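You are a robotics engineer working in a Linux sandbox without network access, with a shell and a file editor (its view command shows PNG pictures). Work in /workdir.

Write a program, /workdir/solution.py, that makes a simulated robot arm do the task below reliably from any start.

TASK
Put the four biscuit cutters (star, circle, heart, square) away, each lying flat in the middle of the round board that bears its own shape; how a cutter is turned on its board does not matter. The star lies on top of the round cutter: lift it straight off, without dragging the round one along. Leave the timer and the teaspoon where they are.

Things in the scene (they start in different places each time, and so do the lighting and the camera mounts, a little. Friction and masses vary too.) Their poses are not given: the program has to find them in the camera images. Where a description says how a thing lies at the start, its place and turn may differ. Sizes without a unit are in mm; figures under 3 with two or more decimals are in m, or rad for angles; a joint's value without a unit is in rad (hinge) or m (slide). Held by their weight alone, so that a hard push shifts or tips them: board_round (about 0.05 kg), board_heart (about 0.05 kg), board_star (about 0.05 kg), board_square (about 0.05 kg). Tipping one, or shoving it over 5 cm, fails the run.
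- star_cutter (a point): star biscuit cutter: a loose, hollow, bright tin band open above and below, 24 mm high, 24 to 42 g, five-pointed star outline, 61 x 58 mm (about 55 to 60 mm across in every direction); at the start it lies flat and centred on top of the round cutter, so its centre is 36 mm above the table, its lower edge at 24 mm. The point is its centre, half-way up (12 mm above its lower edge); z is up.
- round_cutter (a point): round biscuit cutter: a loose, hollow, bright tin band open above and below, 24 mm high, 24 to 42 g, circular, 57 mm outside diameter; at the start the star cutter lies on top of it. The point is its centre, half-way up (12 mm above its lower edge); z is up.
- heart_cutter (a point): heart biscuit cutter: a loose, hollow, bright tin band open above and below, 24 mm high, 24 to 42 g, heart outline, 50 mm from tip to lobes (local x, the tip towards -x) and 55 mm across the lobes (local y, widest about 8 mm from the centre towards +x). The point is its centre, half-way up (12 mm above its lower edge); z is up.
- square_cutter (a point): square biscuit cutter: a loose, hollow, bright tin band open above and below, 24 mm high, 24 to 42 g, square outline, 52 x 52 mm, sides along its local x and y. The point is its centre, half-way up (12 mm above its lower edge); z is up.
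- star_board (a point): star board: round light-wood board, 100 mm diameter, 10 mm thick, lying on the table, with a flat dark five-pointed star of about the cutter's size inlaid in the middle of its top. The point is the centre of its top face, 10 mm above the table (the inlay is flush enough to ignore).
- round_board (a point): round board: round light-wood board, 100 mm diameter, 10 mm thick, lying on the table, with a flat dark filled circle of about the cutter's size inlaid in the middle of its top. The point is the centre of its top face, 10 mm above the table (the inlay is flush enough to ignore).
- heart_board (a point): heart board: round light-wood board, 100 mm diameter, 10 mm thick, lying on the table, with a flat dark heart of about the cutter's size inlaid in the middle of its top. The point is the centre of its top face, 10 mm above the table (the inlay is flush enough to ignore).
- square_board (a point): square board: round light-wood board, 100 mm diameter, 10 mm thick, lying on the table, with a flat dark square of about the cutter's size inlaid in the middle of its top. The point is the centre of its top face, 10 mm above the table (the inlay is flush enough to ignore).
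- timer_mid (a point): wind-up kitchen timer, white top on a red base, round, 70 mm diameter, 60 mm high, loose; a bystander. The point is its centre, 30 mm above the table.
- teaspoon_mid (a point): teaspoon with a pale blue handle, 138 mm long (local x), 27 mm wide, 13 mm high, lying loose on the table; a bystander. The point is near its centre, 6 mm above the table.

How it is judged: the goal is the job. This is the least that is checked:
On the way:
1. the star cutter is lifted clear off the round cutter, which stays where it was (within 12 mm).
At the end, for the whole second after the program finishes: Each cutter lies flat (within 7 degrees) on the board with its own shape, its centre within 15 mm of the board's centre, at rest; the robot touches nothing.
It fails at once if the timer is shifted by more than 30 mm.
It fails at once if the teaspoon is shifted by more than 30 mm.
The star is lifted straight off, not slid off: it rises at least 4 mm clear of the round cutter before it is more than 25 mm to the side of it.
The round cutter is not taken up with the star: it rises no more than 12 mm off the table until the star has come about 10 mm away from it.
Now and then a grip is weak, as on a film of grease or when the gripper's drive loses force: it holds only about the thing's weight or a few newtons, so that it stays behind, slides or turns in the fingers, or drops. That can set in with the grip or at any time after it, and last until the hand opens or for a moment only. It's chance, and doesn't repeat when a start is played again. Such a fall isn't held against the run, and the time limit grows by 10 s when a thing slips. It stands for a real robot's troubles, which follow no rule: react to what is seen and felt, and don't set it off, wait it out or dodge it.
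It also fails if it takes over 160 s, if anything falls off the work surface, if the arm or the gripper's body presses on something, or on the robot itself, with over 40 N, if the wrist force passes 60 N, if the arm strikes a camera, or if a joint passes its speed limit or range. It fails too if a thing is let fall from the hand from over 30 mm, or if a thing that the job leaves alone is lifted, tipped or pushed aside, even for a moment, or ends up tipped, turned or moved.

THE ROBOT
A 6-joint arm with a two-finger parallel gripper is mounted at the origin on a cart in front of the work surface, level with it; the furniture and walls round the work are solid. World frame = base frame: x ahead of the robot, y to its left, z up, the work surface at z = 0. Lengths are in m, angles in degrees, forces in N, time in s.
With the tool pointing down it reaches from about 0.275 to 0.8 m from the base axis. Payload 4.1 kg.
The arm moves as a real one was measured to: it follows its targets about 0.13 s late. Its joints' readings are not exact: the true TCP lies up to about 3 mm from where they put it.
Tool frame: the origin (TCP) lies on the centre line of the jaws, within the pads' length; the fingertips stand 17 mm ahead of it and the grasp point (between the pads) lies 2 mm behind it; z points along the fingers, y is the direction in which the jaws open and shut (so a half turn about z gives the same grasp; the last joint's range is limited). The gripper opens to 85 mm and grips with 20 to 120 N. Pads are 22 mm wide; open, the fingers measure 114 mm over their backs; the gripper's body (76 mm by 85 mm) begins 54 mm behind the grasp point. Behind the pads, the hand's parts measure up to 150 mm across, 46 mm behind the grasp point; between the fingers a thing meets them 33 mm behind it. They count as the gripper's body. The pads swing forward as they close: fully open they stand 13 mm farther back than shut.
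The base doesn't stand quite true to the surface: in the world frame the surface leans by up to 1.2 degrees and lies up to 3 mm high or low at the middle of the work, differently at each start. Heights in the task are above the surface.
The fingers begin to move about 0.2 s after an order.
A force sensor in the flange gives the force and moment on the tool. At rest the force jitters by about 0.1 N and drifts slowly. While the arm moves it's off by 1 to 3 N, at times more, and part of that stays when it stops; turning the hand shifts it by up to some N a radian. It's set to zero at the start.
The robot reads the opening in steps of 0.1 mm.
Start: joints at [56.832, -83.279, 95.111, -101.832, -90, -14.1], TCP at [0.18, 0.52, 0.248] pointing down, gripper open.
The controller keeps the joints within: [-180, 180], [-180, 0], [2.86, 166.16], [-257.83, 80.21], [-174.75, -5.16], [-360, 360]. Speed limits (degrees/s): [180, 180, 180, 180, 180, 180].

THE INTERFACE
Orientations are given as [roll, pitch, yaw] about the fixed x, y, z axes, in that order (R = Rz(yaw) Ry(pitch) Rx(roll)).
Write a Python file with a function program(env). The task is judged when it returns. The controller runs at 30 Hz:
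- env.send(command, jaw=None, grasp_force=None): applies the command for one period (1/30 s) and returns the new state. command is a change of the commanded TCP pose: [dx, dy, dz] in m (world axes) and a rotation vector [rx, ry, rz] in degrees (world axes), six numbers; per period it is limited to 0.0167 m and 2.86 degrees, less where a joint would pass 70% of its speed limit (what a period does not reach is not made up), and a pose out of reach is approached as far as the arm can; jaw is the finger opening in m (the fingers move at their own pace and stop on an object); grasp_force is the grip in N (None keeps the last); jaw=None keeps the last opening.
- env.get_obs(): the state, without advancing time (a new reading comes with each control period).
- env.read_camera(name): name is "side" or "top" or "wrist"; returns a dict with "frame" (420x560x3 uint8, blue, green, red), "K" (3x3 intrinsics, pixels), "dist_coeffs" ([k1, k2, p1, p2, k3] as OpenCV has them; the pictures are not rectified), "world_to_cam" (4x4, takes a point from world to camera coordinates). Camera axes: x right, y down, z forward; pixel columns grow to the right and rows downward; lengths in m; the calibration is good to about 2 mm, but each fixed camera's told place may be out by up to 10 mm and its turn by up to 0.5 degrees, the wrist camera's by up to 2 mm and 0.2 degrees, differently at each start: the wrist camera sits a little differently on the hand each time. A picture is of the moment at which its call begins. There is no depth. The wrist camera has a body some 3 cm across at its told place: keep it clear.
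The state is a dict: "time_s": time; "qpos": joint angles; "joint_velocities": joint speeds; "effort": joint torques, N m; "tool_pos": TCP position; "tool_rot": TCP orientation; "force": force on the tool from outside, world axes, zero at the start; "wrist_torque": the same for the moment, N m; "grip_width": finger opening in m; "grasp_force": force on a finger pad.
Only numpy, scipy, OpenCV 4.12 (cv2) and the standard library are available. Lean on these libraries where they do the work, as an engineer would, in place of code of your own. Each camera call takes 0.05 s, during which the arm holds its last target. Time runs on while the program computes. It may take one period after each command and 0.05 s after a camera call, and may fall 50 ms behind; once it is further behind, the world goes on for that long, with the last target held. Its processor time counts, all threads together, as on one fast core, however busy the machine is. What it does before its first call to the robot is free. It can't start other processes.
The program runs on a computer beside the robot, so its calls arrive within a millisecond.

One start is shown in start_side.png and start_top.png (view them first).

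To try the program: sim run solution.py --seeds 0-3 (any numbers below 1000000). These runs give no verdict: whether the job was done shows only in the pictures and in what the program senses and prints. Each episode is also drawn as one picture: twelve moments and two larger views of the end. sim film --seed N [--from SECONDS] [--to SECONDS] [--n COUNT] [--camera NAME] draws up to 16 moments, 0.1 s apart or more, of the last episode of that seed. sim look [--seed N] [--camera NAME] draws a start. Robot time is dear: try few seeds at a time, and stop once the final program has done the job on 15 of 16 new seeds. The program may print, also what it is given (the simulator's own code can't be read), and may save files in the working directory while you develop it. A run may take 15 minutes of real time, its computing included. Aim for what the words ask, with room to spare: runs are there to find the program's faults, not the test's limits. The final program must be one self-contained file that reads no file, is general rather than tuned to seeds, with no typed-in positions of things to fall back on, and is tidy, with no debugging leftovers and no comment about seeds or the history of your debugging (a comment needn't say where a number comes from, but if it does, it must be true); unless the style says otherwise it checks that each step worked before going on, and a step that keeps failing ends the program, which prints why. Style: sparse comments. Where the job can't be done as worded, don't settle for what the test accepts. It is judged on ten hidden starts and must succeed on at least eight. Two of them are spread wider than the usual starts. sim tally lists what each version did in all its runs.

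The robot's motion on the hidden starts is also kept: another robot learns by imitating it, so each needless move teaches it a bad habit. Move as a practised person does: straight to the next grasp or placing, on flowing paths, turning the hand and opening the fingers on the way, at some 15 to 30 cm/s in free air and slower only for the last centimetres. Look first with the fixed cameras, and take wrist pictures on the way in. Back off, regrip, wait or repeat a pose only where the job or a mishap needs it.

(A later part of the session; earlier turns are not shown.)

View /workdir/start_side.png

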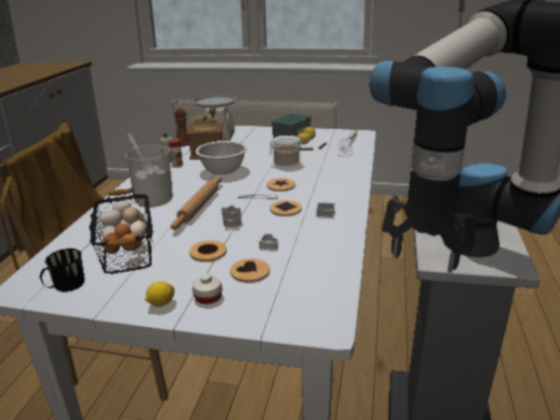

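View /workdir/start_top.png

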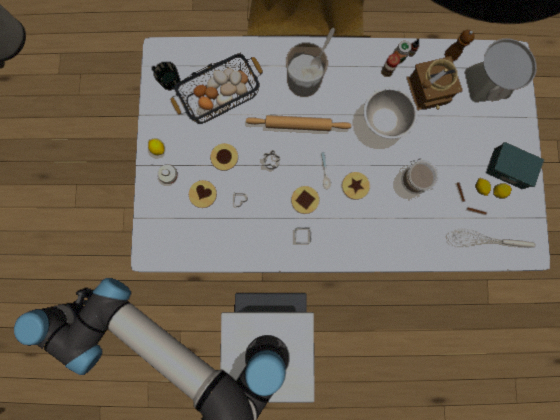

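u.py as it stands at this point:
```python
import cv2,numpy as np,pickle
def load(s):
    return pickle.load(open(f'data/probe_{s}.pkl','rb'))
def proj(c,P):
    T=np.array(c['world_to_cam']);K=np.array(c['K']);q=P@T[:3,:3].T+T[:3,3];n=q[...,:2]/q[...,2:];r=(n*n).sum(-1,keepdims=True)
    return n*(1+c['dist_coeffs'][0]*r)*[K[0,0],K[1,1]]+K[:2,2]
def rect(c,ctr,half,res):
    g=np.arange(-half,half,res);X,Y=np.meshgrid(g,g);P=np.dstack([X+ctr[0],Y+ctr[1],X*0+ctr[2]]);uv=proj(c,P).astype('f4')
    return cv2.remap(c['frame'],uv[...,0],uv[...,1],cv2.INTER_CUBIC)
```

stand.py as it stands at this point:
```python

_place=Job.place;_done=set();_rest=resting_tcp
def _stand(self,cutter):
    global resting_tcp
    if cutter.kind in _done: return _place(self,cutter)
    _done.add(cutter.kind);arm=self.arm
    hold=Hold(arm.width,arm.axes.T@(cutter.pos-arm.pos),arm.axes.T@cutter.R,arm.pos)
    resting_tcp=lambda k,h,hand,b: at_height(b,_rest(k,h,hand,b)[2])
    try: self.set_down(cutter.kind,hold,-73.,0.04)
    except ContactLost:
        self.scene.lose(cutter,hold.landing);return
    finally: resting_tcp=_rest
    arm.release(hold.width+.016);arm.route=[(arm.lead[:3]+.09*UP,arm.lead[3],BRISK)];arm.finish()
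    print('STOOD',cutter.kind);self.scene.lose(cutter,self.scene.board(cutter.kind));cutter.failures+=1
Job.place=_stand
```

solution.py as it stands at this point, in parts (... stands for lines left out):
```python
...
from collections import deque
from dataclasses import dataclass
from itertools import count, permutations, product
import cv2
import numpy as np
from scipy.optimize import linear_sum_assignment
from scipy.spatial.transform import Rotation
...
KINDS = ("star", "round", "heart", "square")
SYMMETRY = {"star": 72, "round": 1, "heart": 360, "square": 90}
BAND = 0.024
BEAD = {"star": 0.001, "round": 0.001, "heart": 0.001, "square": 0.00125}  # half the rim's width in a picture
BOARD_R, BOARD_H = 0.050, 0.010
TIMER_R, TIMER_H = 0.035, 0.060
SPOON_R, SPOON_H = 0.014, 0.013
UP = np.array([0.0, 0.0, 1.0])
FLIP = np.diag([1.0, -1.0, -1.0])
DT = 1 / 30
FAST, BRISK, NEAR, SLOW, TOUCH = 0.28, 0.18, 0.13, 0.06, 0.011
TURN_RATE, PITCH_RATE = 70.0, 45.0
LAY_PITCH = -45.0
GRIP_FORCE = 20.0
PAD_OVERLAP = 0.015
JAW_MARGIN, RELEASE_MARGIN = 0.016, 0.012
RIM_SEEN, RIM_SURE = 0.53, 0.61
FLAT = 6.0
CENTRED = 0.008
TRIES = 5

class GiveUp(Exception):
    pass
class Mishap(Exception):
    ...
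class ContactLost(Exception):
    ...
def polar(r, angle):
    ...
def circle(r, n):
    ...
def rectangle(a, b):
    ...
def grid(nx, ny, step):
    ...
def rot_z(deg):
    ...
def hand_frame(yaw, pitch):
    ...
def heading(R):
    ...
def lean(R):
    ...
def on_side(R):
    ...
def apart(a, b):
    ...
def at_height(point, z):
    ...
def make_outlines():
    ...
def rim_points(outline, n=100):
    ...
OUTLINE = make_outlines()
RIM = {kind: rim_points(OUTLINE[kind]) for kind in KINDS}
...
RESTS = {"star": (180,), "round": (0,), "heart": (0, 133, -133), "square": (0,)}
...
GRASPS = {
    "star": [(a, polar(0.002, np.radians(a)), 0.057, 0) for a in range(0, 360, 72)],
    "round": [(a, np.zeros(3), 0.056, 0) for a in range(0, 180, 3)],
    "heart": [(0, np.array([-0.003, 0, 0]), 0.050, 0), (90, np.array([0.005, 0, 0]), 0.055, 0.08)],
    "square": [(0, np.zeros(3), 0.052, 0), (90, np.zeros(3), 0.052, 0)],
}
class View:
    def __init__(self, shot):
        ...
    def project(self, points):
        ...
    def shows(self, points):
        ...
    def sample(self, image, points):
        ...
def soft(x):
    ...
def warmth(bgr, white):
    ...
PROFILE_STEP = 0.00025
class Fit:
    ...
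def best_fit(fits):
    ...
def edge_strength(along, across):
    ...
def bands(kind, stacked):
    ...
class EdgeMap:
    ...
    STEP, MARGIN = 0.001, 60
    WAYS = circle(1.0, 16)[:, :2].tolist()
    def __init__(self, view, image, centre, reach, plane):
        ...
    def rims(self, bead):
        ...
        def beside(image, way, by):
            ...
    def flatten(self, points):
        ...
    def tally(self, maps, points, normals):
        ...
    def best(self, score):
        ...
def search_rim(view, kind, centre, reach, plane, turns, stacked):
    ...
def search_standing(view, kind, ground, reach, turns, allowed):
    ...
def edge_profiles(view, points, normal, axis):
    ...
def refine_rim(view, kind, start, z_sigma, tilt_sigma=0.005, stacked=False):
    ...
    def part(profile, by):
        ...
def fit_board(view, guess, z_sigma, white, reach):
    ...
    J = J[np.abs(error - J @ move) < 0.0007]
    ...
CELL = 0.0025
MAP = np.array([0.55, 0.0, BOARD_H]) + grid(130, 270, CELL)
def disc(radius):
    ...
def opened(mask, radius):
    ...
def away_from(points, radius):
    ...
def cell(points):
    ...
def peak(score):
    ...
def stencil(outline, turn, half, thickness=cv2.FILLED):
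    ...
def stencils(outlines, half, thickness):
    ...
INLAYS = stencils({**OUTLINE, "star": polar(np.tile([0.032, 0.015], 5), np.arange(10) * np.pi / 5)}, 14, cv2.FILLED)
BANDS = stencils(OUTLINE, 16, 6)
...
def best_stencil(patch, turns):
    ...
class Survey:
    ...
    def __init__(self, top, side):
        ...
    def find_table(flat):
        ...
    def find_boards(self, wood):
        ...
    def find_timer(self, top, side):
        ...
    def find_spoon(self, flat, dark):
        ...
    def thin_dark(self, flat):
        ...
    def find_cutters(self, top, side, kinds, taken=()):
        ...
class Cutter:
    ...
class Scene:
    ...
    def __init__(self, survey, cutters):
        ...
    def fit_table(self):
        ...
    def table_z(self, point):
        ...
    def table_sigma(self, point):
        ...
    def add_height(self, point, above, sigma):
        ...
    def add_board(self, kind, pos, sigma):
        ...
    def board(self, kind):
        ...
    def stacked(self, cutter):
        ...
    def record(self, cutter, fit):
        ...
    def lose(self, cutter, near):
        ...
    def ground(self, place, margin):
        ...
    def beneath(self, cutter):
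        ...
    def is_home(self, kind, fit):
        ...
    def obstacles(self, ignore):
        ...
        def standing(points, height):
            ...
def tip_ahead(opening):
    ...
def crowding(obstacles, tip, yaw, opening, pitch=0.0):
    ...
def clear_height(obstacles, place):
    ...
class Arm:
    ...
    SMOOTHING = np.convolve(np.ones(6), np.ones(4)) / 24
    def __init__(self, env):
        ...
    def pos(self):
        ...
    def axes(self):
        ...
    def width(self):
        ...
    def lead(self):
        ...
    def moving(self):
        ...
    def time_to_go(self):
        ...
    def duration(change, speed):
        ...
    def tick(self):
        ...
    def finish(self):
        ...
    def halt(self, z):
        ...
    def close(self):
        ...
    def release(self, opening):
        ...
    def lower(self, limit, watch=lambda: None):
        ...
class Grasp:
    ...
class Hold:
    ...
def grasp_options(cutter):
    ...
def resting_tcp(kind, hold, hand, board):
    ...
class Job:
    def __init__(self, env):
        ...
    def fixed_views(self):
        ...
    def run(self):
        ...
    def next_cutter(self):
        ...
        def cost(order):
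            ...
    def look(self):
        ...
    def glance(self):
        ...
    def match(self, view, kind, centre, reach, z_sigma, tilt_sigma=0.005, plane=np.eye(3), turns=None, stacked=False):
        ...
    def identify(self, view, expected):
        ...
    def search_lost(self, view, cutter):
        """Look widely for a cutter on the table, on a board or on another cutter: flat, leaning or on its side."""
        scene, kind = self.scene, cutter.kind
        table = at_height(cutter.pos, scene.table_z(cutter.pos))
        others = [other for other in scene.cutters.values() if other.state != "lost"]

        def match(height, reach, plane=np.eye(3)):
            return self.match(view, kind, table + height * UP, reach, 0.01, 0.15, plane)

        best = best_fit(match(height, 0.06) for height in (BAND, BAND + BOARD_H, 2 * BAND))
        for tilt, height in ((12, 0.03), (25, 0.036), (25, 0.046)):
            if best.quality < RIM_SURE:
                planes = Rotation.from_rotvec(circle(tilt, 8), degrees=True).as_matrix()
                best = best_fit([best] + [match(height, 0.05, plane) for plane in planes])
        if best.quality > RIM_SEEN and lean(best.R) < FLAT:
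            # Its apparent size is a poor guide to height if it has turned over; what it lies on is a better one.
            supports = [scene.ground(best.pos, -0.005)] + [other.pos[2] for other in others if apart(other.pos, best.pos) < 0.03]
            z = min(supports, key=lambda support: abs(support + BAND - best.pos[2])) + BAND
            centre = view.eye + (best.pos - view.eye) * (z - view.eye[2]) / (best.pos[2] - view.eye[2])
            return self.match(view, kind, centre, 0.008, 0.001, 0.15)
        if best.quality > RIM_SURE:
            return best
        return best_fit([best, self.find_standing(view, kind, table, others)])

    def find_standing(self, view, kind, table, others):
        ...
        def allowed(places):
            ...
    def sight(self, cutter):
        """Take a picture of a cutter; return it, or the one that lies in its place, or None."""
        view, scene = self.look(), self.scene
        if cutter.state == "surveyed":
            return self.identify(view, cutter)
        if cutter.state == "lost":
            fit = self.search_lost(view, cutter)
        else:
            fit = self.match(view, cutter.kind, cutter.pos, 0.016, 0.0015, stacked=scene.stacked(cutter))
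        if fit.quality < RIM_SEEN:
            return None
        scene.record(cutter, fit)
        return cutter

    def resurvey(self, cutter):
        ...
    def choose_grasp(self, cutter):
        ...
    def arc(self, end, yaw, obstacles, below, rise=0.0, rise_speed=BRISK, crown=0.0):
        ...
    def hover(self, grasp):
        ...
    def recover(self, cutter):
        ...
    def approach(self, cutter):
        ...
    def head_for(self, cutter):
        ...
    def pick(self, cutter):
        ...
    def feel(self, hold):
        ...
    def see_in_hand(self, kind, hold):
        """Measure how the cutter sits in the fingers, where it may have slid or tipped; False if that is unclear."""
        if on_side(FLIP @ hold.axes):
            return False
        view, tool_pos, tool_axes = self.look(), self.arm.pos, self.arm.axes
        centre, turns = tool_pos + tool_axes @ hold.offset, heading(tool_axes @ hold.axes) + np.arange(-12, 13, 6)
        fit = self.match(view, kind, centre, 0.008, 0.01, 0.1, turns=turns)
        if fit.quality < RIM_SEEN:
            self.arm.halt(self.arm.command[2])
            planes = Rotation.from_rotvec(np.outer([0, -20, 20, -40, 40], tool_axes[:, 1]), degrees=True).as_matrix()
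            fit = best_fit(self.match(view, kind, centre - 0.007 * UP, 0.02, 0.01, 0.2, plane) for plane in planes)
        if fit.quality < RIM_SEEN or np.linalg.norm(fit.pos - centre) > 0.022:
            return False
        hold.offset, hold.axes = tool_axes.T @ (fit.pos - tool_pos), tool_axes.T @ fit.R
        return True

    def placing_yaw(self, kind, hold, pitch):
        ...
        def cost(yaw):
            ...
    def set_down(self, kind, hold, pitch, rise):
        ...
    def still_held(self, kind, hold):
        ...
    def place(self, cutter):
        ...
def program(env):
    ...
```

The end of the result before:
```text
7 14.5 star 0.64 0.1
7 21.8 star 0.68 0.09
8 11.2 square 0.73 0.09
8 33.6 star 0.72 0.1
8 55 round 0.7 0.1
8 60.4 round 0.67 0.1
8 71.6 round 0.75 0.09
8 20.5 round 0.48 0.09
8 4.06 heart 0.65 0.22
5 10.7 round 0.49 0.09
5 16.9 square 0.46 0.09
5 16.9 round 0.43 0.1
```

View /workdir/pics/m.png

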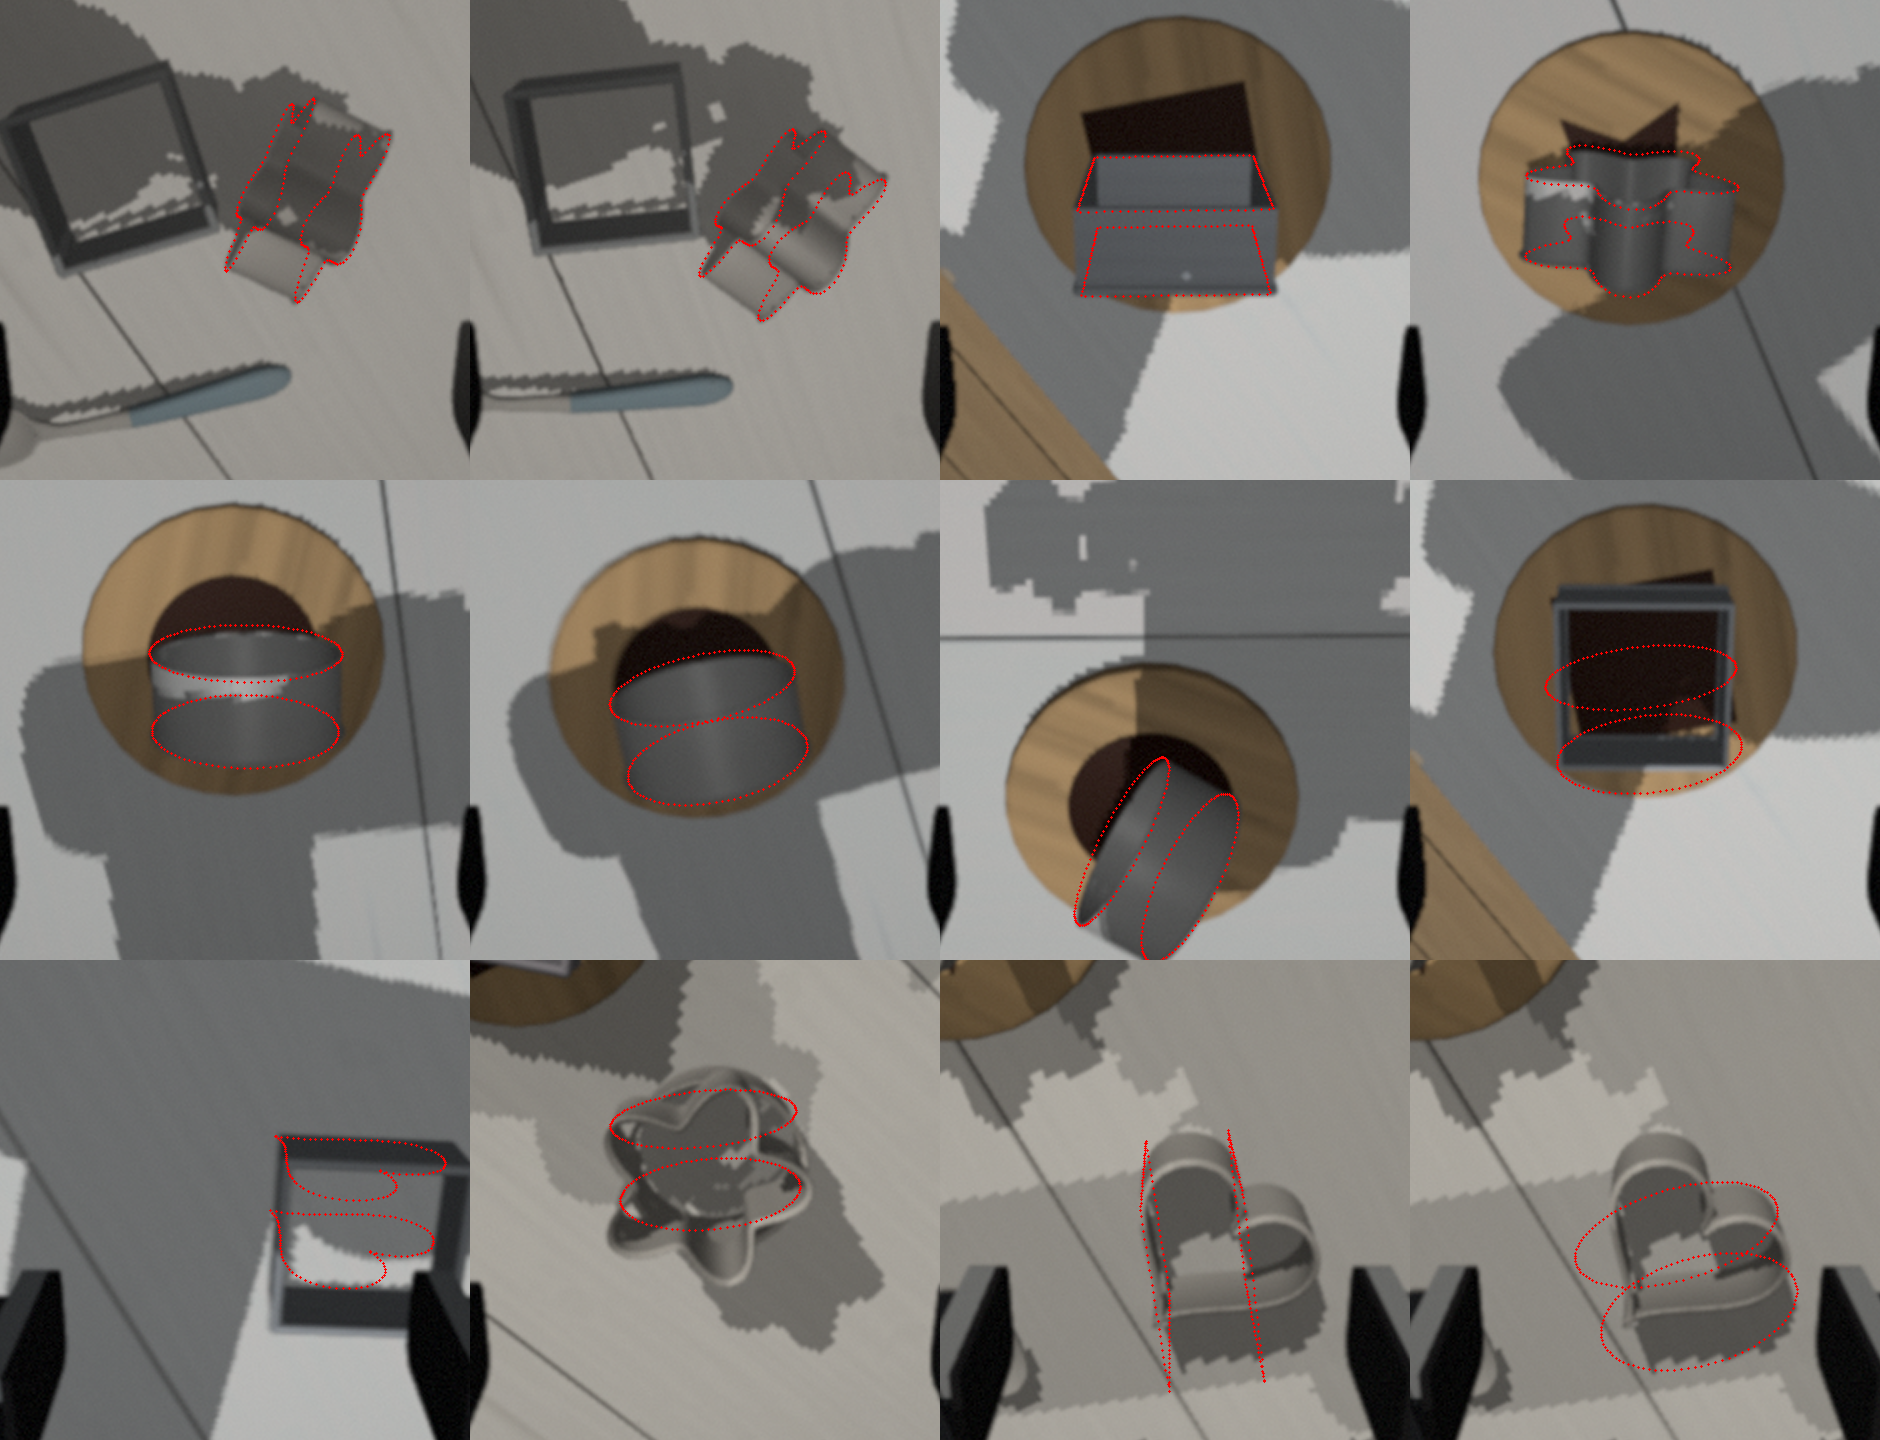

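```bash
cd /workdir; cat > edit7.py <<'E'
s=open('solution.py').read()
def rep(a,b):
    global s
    assert s.count(a)==1,(a,s.count(a)); s=s.replace(a,b)
rep('''            return self.match(view, kind, table + height * UP, reach, 0.01, 0.15, plane)
''','''            fit = self.match(view, kind, table + height * UP, reach, 0.01, 0.15, plane)
            fit.quality *= not any(apart(fit.pos, other.pos) < 0.03 and abs(fit.pos[2] - other.pos[2]) < 0.01 for other in others)
            return fit
''')
rep('if best.quality > RIM_SEEN and lean(best.R) < FLAT:','if best.quality > RIM_SURE and lean(best.R) < FLAT:')
rep('''        if best.quality > RIM_SURE:
            return best
        return best_fit([best, self.find_standing(view, kind, table, others)])
''','''        if best.quality < RIM_SURE:
            best = best_fit([best, self.find_standing(view, kind, table, others)])
        return best
''')
rep('''        if fit.quality < RIM_SEEN:
            return None
        scene.record(cutter, fit)''','''        if fit.quality < (RIM_SURE if cutter.state == "lost" else RIM_SEEN):
            return None
        scene.record(cutter, fit)''')
rep('0.53, 0.61','0.53, 0.59')
open('solution.py','w').write(s)
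E
python3 edit7.py; cat > t10.py <<'E'
from solution import *; from u import load
for s,i,p,k in ((20,8,[.6207,-.075,.012],'round'),(20,6,[.6207,-.075,.012],'round'),(15,7,[.4929,0,.008],'round'),(15,2,[.4385,.2122,.012],'heart'),(23,12,[.6104,-.266,.017],'square'),(15,3,[.6186,.0626,.009],'star')):
  log,_=load(s); v=View([c for c in log if c['name']=='wrist'][i]);o=[]
  for h in (0,.014,.024,.038):
    f=refine_rim(v,k,search_rim(v,k,p+h*UP,.05,np.eye(3),None,False),.01,.15);o.append(round(f.quality,2))
  print(k,o,search_standing(v,k,np.array(p),.05,range(0,180,3),lambda p:1).quality)
E
python3 t10.py
sed -i "s/_done=set()/_done={'square','star'}/; s/    resting_tcp=lambda/    self.see_in_hand=lambda *a:False\n    resting_tcp=lambda/; s/finally: resting_tcp=_rest/finally: resting_tcp=_rest; del self.see_in_hand/" stand.py
cat solution.py harness.py stand.py > devstand.py; sim run devstand.py --seeds 35 | grep -v ' board ' | awk '!($2=="match" && $5<0.5)'
```

```bash
cd /workdir; cat solution.py harness.py drop.py > devdrop.py; sim run devdrop.py --seeds 14,29 | grep -v ' board ' | awk '!($2=="match" && $5<0.5)'
```

```text
round [np.float32(0.58), np.float32(0.59), np.float32(0.59), np.float32(0.47)] 0.4682348966598511
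round [np.float32(0.51), np.float32(0.56), np.float32(0.57), np.float32(0.45)] 0.46008190512657166
round [np.float32(0.69), np.float32(0.69), np.float32(0.78), np.float32(0.64)] 0.3897818922996521
heart [np.float32(0.4), np.float32(0.37), np.float32(0.52), np.float32(0.53)] 0.5271208882331848
square [np.float32(0.62), np.float32(0.54), np.float32(0.61), np.float32(0.35)] 0.5507790446281433
star [np.float32(0.34), np.float32(0.33), np.float32(0.31), np.float32(0.29)] 0.41977354884147644
seed 35: ran (58.72 s, 1.1 s of it while the program computed)
  peaks (forces smoothed over 0.04 s; joint_speed as a share of its limit): {'wrist_N': 13.93, 'joint_speed': 0.62}
  printed:
    2.39 match square 0.6581 0.7 [575.3, 312.9, 26.0] 74.4168 0.0133 0.024
    2.48 grasp [575.3, 312.9, 24.4] 74.4168 0.052 0.0148
    3.61 closed 0.0515 22.0709 [-60.4, 95.3, -95.2]
    4.88 match square 0.7617 0.8586 [677.9, 161.5, 68.5] 74.3254 0.4504 0.0688
    4.96 held square True [-0.3, 0.7, -1.1] 0.0515 22.0775
    5.83 touch True [0.2, 0.0, 0.7] [685.7, 147.5, 9.1] -0.0008
    6.22 match square 0.6973 0.8395 [685.8, 147.7, 34.4] 74.3988 0.2289 0.0345
    6.31 after square 0.8395 [0.2, -0.1, 23.9] 0.2289
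    8.01 match heart 0.6748 0.7866 [400.8, -139.2, 22.9] 38.8872 0.0069 0.024
    8.09 grasp [398.5, -141.1, 21.5] 128.8872 0.05 0.0
    9.19 closed 0.0485 19.6343 [-147.8, 1308.6, 5483.9]
    11.19 held heart False [0.2, 3.0, -1.2] 0.0484 20.3837
    13.49 touch True [0.1, -0.1, -2.9] [500.6, -354.7, 10.0] 0.0
    STOOD heart
    16.73 match heart 0.4042 0.5033 [508.5, -350.6, 26.7] -37.9223 10.3031 0.0267
    17.47 match heart 0.4443 0.5054 [509.1, -349.6, 31.0] -36.5617 18.46 0.0427
    17.69 standing 0.5813 0.5567 [478.6, -340.8, 24.3] [-669.1, 743.1, 0.0]
    17.69 standing 0.6874 0.7161 [499.1, -346.3, 24.3] [788.0, 615.7, 0.0]
    17.69 grasp [492.3, -357.1, 24.0] 38.0 0.0485 0.0
    20.68 closed 0.049 20.4545 [-757.5, 5.8, 2512.6]
    21.98 held heart False [12.0, -4.5, -0.0] 0.049 20.771
    24.14 touch True [0.1, -0.0, -1.4] [500.5, -352.7, 6.4] -0.0033
    26.27 match heart 0.434 0.716 [503.0, -354.3, 34.2] -100.4151 3.4773 0.0205
    26.36 match heart 0.5218 0.7434 [503.3, -353.8, 36.4] -99.9533 3.3668 0.0305
    26.39 match heart 0.4806 0.7443 [503.7, -353.3, 38.2] -99.5649 3.302 0.0445
    26.48 match heart 0.5112 0.6706 [502.2, -355.1, 30.7] -100.7608 3.4776 0.0304
    27.25 match star 0.6115 0.7347 [524.2, -204.6, 45.3] 67.8598 0.0098 0.0455
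    27.33 grasp [522.7, -203.3, 42.8] 49.8598 0.057 0.0
    28.47 closed 0.0562 19.9914 [-1631.0, -469.3, 3284.1]
    29.83 match star 0.686 0.8126 [668.7, -20.8, 68.4] 67.5668 0.3541 0.069
    29.92 held star True [0.1, 3.2, -1.7] 0.0562 20.4271
    30.85 touch True [0.2, -0.0, 0.0] [678.0, -4.4, 8.4] -0.001
    31.25 match star 0.6725 0.8044 [677.7, -4.6, 32.1] 67.705 0.4978 0.032
    31.33 after star 0.8044 [-0.1, 0.3, 24.2] 0.4978
    32.43 match round 0.7313 0.7798 [521.8, -202.6, 20.8] -1.0068 0.0273 0.0213
    32.52 grasp [521.8, -202.6, 18.5] 19.9932 0.056 0.0
    33.55 closed 0.0558 20.9401 [-1877.1, 593.6, 2864.3]
    35.62 held round False [-0.1, -0.2, -2.0] 0.0558 21.3301
    37.92 touch True [-0.0, -0.1, -0.8] [408.0, 169.2, 11.0] 0.001
    STOOD round
    41.57 match round 0.4433 0.5054 [413.6, 165.9, 43.0] -5.9299 25.3142 0.0471
    41.70 match round 0.4191 0.5373 [398.7, 175.4, 48.7] 41.2338 26.3589 0.0471
    41.80 standing 0.6873 0.7304 [393.8, 180.9, 38.7] [-766.0, 642.8, 0.0]
    41.80 standing 0.7665 0.7437 [394.0, 178.9, 38.7] [-829.0, 559.2, 0.0]
    41.80 grasp [404.0, 172.2, 36.7] -34.0 0.057 0.1414
    44.52 closed 0.0558 20.3084 [-2195.4, 1168.6, 4593.9]
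    45.88 held round False [11.8, 0.1, -1.8] 0.0558 21.3246
    48.18 touch True [0.1, -0.0, -0.5] [408.4, 169.4, 11.2] 0.001
    50.32 match round 0.686 0.805 [405.4, 179.2, 29.1] -1.2647 2.1129 0.0252
    50.40 match round 0.6552 0.8067 [405.9, 178.7, 32.5] -0.0584 0.6118 0.0352
    50.43 match round 0.55 0.6434 [413.1, 172.2, 48.1] -0.5318 2.0542 0.0492
    50.47 match round 0.6942 0.7934 [406.5, 178.1, 35.0] 0.1502 1.6887 0.0352
    50.87 second round 0.757 [406.3, 178.0, 34.4] 49.6214 0.0012
    50.87 grasp [406.5, 177.9, 32.1] 1.6214 0.056 0.0004
    52.05 closed 0.0549 20.2592 [-2535.3, 1287.3, 5067.7]
    round cutter: it slipped from the fingers
    53.15 match round 0.6303 0.781 [404.9, 177.0, 29.8] 0.1002 1.836 0.0252
    53.23 match round 0.6004 0.782 [405.4, 177.1, 31.3] -0.8407 2.6891 0.0352
    53.27 match round 0.5027 0.6055 [412.3, 176.6, 41.8] 6.7043 4.0211 0.0492
    53.30 match round 0.6013 0.7618 [406.3, 177.2, 34.9] -1.3123 3.312 0.0351
    53.70 second round 0.7873 [406.1, 177.1, 33.5] -23.0809 0.0011
    53.70 grasp [406.5, 177.1, 31.2] 3.9191 0.056 0.0
    54.88 closed 0.0549 20.5761 [-1351.4, 829.2, 4292.1]
    55.28 match round 0.7877 0.8757 [405.4, 176.1, 53.0] -16.4517 0.6357 0.0532
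    55.37 held round True [-1.2, 0.8, -1.8] 0.0549 21.205
    56.60 touch True [0.4, 0.0, -1.0] [408.1, 168.6, 9.8] 0.0001
    57.00 match round 0.7067 0.8518 [408.2, 168.2, 33.6] -0.1461 0.5246 0.0342
    57.08 after round 0.8518 [0.4, -0.1, 23.4] 0.5246
    All four cutters are on their boards.
    log 9
seed 35 drawn, picture: /workdir/pics/film_14_35.png
1 run
```

```text
seed 14: ran (29.79 s, 0.41 s of it while the program computed)
  peaks (forces smoothed over 0.04 s; joint_speed as a share of its limit): {'wrist_N': 8.82, 'joint_speed': 0.36}
  printed:
    2.52 match heart 0.5759 0.6782 [637.2, 301.9, 22.1] 156.2034 0.0245 0.0207
    2.60 grasp [639.9, 300.6, 20.7] 66.2034 0.05 0.0
    4.00 closed 0.0484 20.3696 [-363.6, 245.0, 1492.0]
    FORCED DROP 5.03
    5.23 match heart 0.5968 0.7075 [526.8, 268.6, 69.0] 156.6074 0.1004 0.0685
    5.32 held heart True [0.4, -2.5, -1.7] 0.0514 0.0
    heart cutter: it slipped from the fingers
    6.02 match heart 0.4231 0.6772 [495.8, 261.1, 32.3] -166.4014 2.2682 0.0207
    6.10 match heart 0.5292 0.6761 [496.0, 261.5, 33.5] -166.4873 2.1457 0.0307
    6.13 match heart 0.475 0.6731 [496.4, 262.0, 35.2] -166.8275 1.7696 0.0447
    6.22 match heart 0.5362 0.6709 [495.6, 260.6, 30.9] -166.8745 1.7599 0.0308
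    6.66 second heart 0.6432 [495.8, 260.9, 31.2] -167.0058 -0.0029
    6.66 grasp [498.8, 261.3, 29.8] 102.9942 0.05 0.0
    7.81 closed 0.0484 19.7987 [-1170.0, -92.3, 2465.8]
    8.18 match heart 0.5829 0.7156 [496.5, 261.5, 47.1] -166.6565 1.3315 0.0469
    8.26 held heart True [0.7, -2.4, -1.3] 0.0484 20.418
    9.39 touch True [0.2, 0.1, -0.3] [512.9, 265.9, 7.3] -0.0028
    9.79 match heart 0.5966 0.7405 [512.4, 265.9, 31.3] -166.9184 2.2836 0.0314
    9.88 after heart 0.7405 [-0.9, 0.0, 23.8] 2.2836
    11.01 match star 0.5597 0.6609 [515.1, 17.0, 47.4] 41.4577 0.0071 0.0473
    11.09 grasp [513.1, 16.8, 45.0] 95.4577 0.057 0.0501
    12.26 closed 0.0562 19.9911 [-383.5, 1018.2, 3590.3]
    13.22 match star 0.6191 0.7654 [552.8, 112.2, 71.5] 41.5253 1.4759 0.0723
    13.31 held star True [-0.1, 3.1, -1.5] 0.0562 20.8698
    FORCED DROP 13.34
    star cutter: it slipped from the fingers
    14.34 match star 0.4208 0.6801 [553.7, 120.5, 31.8] 26.7526 1.4495 0.0229
    14.43 match star 0.4697 0.6777 [553.7, 120.8, 32.5] 26.6965 1.1124 0.0329
    14.46 match star 0.3619 0.6738 [553.6, 121.2, 33.7] 26.7228 0.5437 0.0469
    14.49 match star 0.4646 0.6741 [553.6, 121.1, 33.4] 26.7073 0.6921 0.0335
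    15.16 match round 0.647 0.7141 [514.3, 18.3, 23.1] 0.0461 0.0271 0.0234
    15.24 grasp [514.3, 18.3, 20.8] 81.0461 0.056 0.0
    16.44 closed 0.0558 20.5127 [-288.0, -120.0, 4020.7]
    18.01 match round 0.6941 0.7931 [516.3, -194.9, 74.9] -5.8155 1.1443 0.0757
    18.09 held round True [-0.3, 0.6, -1.2] 0.0558 21.321
    19.29 touch True [0.1, -0.1, -3.3] [515.2, -214.0, 13.0] 0.0026
    19.69 match round 0.6634 0.7904 [515.0, -213.4, 34.6] -0.2625 0.7333 0.035
    19.77 after round 0.7904 [-0.2, 0.9, 23.6] 0.7333
    20.77 match square 0.586 0.6634 [668.1, -92.9, 25.7] 35.7853 0.0237 0.0251
    20.86 grasp [668.1, -92.9, 24.0] 125.7853 0.052 0.0
    21.96 closed 0.0515 21.6551 [289.6, 190.8, -488.7]
    FORCED DROP 22.89
    square cutter: it slipped from the fingers
    23.99 match square 0.6838 0.7614 [567.0, -281.1, 30.9] 23.5442 2.0075 0.0259
    24.07 match square 0.6902 0.7689 [566.5, -280.7, 32.5] 23.4452 2.4711 0.0359
    24.11 match square 0.4702 0.7719 [566.4, -280.4, 33.5] 23.6321 2.3834 0.0499
    24.14 match square 0.6997 0.7403 [568.0, -282.4, 26.2] 23.3585 0.6741 0.026
    24.54 second square 0.7966 [567.8, -282.0, 27.1] 23.6285 0.0018
    24.54 grasp [567.8, -282.1, 25.5] 113.6285 0.052 0.0
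    25.79 closed 0.0515 22.51 [-464.0, 303.3, 743.4]
    26.79 match square 0.7209 0.8443 [513.1, -365.5, 70.6] 23.3337 1.0041 0.0716
    26.88 held square True [-0.5, 0.6, -0.5] 0.0515 22.2401
    27.68 touch True [0.1, -0.1, 1.0] [503.1, -378.3, 10.7] 0.0019
    28.07 match square 0.7129 0.8194 [502.8, -377.9, 36.4] 23.2347 0.7572 0.036
    28.16 after square 0.8194 [-0.4, -0.7, 24.4] 0.7572
    All four cutters are on their boards.
    log 10
seed 29: ran (38.62 s, 0.37 s of it while the program computed)
  peaks (forces smoothed over 0.04 s; joint_speed as a share of its limit): {'wrist_N': 13.94, 'joint_speed': 0.26}
  printed:
    3.57 match square 0.5817 0.6721 [679.5, -62.7, 21.7] 58.9765 0.0397 0.022
    3.65 grasp [679.5, -62.7, 20.1] 58.9765 0.052 0.0
    4.82 closed 0.0517 21.8314 [471.6, -396.6, 88.6]
    FORCED DROP 5.48
    square cutter: it slipped from the fingers
    6.83 match square 0.4958 0.5464 [642.1, -183.4, 35.2] 31.7316 17.1184 0.0328
    7.07 match square 0.4443 0.5159 [646.9, -185.7, 40.2] 30.3996 24.3989 0.0388
    7.10 match square 0.403 0.5218 [646.1, -180.4, 44.0] 31.741 24.4859 0.0388
    7.23 match square 0.4345 0.6211 [632.3, -195.9, 26.9] 32.3956 27.7322 0.0388
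    7.27 grasp [635.1, -194.0, 26.1] 32.3956 0.052 1.2696
    9.60 closed 0.0517 27.458 [858.0, -2071.9, 1497.4]
    10.78 held square False [-3.5, 0.0, -0.6] 0.0519 4.5121
    13.12 touch False [-0.0, 0.0, -5.7] [630.0, -281.6, 15.8] 0.0051
    13.52 match square 0.7513 0.842 [630.1, -283.5, 40.8] 25.1148 1.1339 0.0403
    13.60 after square 0.842 [0.2, -3.2, 24.6] 1.1339
    14.33 match heart 0.6071 0.7168 [673.1, -150.8, 27.7] 44.6522 0.0146 0.0271
    14.42 grasp [676.6, -147.3, 25.7] 44.6522 0.055 0.0
    15.58 closed 0.0543 21.7472 [834.2, -2085.2, 1547.5]
    FORCED DROP 16.55
    heart cutter: it slipped from the fingers
    17.52 match heart 0.5505 0.7777 [617.4, 58.1, 35.1] 26.4141 0.9281 0.0232
    17.60 match heart 0.659 0.7775 [617.6, 58.3, 36.0] 26.4622 1.1427 0.0332
    17.63 match heart 0.5406 0.7721 [618.0, 58.8, 38.0] 26.3311 2.0958 0.0472
    17.67 match heart 0.6568 0.7719 [616.9, 57.6, 33.2] 26.3774 0.1621 0.0329
    18.07 second heart 0.7669 [617.4, 58.4, 33.6] 26.1312 -0.0011
    18.07 grasp [621.9, 60.7, 31.6] 26.1312 0.055 0.0
    19.22 closed 0.0543 21.3142 [1355.7, -2698.1, 3432.9]
    19.55 match heart 0.6022 0.7527 [616.7, 58.0, 45.2] 24.2213 3.6612 0.0456
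    19.63 held heart True [-5.7, 0.3, -1.4] 0.054 26.5142
    20.73 touch True [0.3, 0.0, -0.2] [606.5, 62.9, 9.6] -0.0009
    21.13 match heart 0.6639 0.7695 [605.5, 62.6, 34.1] 25.8788 0.5996 0.0336
    21.22 after heart 0.7695 [-0.8, -0.5, 24.5] 0.5996
    22.15 match star 0.606 0.667 [522.3, -99.8, 49.7] 20.0147 0.0124 0.0496
    22.23 grasp [523.5, -101.4, 47.2] 38.0147 0.057 0.0
    23.33 closed 0.0559 20.8183 [-74.1, -1841.4, 3375.9]
    FORCED DROP 24.2
    star cutter: it slipped from the fingers
    25.13 match star 0.5222 0.6895 [396.7, -239.3, 37.5] 5.5064 1.7241 0.0294
    25.22 match star 0.5737 0.6801 [397.1, -238.9, 39.2] 5.5739 1.8952 0.0394
    25.25 match star 0.4492 0.6917 [397.4, -238.5, 40.8] 5.1281 1.1773 0.0534
    25.28 match star 0.5829 0.681 [397.3, -238.5, 40.6] 5.3432 1.4438 0.0406
    25.65 second star 0.678 [397.6, -238.4, 40.0] 4.9903 0.0052
    25.65 grasp [398.5, -240.4, 37.5] 22.9903 0.057 0.0
    26.83 closed 0.0559 19.717 [255.3, -3108.9, 5867.0]
    27.17 match star 0.6619 0.7836 [396.7, -238.6, 51.0] 4.9469 1.1942 0.0519
    27.25 held star True [-0.8, -2.2, -1.2] 0.0559 20.8963
    28.48 touch True [0.2, -0.2, -1.5] [388.8, -234.6, 15.8] 0.0055
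    28.88 match star 0.6314 0.7691 [389.3, -234.4, 39.0] 4.9695 1.2529 0.0394
    28.97 after star 0.7691 [0.6, 0.1, 23.6] 1.2529
    29.83 match round 0.6437 0.7077 [521.0, -100.5, 24.8] 0.4814 0.0161 0.0257
    29.92 grasp [521.0, -100.5, 22.5] 24.4814 0.056 0.0
    30.95 closed 0.0558 20.5844 [-399.8, -3674.2, 3792.2]
    FORCED DROP 31.45
    round cutter: it slipped from the fingers
    32.58 match round 0.7094 0.7748 [518.1, -15.5, 21.6] 0.2225 1.8106 0.0248
    32.67 match round 0.5702 0.7745 [518.3, -15.4, 22.3] 0.4333 1.671 0.0348
    32.70 match round 0.4324 0.5647 [523.7, -12.5, 32.7] -0.496 3.7215 0.0488
    32.73 match round 0.714 0.7631 [518.9, -15.0, 24.5] 0.3592 0.9024 0.0248
    33.23 second round 0.7737 [518.9, -14.4, 23.0] -13.683 0.0007
    33.23 grasp [518.8, -14.5, 20.8] 25.317 0.056 0.0
    34.38 closed 0.0556 20.5622 [502.8, -3180.7, 3512.5]
    35.52 match round 0.7374 0.8455 [514.8, 152.3, 65.7] -19.8244 1.2445 0.0644
    35.60 held round True [0.0, 0.4, -3.2] 0.0556 21.2888
    36.50 touch True [0.2, 0.0, 0.2] [513.9, 168.8, 5.8] -0.0033
    36.90 match round 0.7727 0.8827 [514.1, 169.1, 31.1] -0.2459 1.0233 0.031
    36.98 after round 0.8827 [-0.4, 0.4, 24.0] 1.0233
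    All four cutters are on their boards.
    log 11
seed 14 drawn, picture: /workdir/pics/film_16_14.png
seed 29 drawn, picture: /workdir/pics/film_16_29.png
2 run
```

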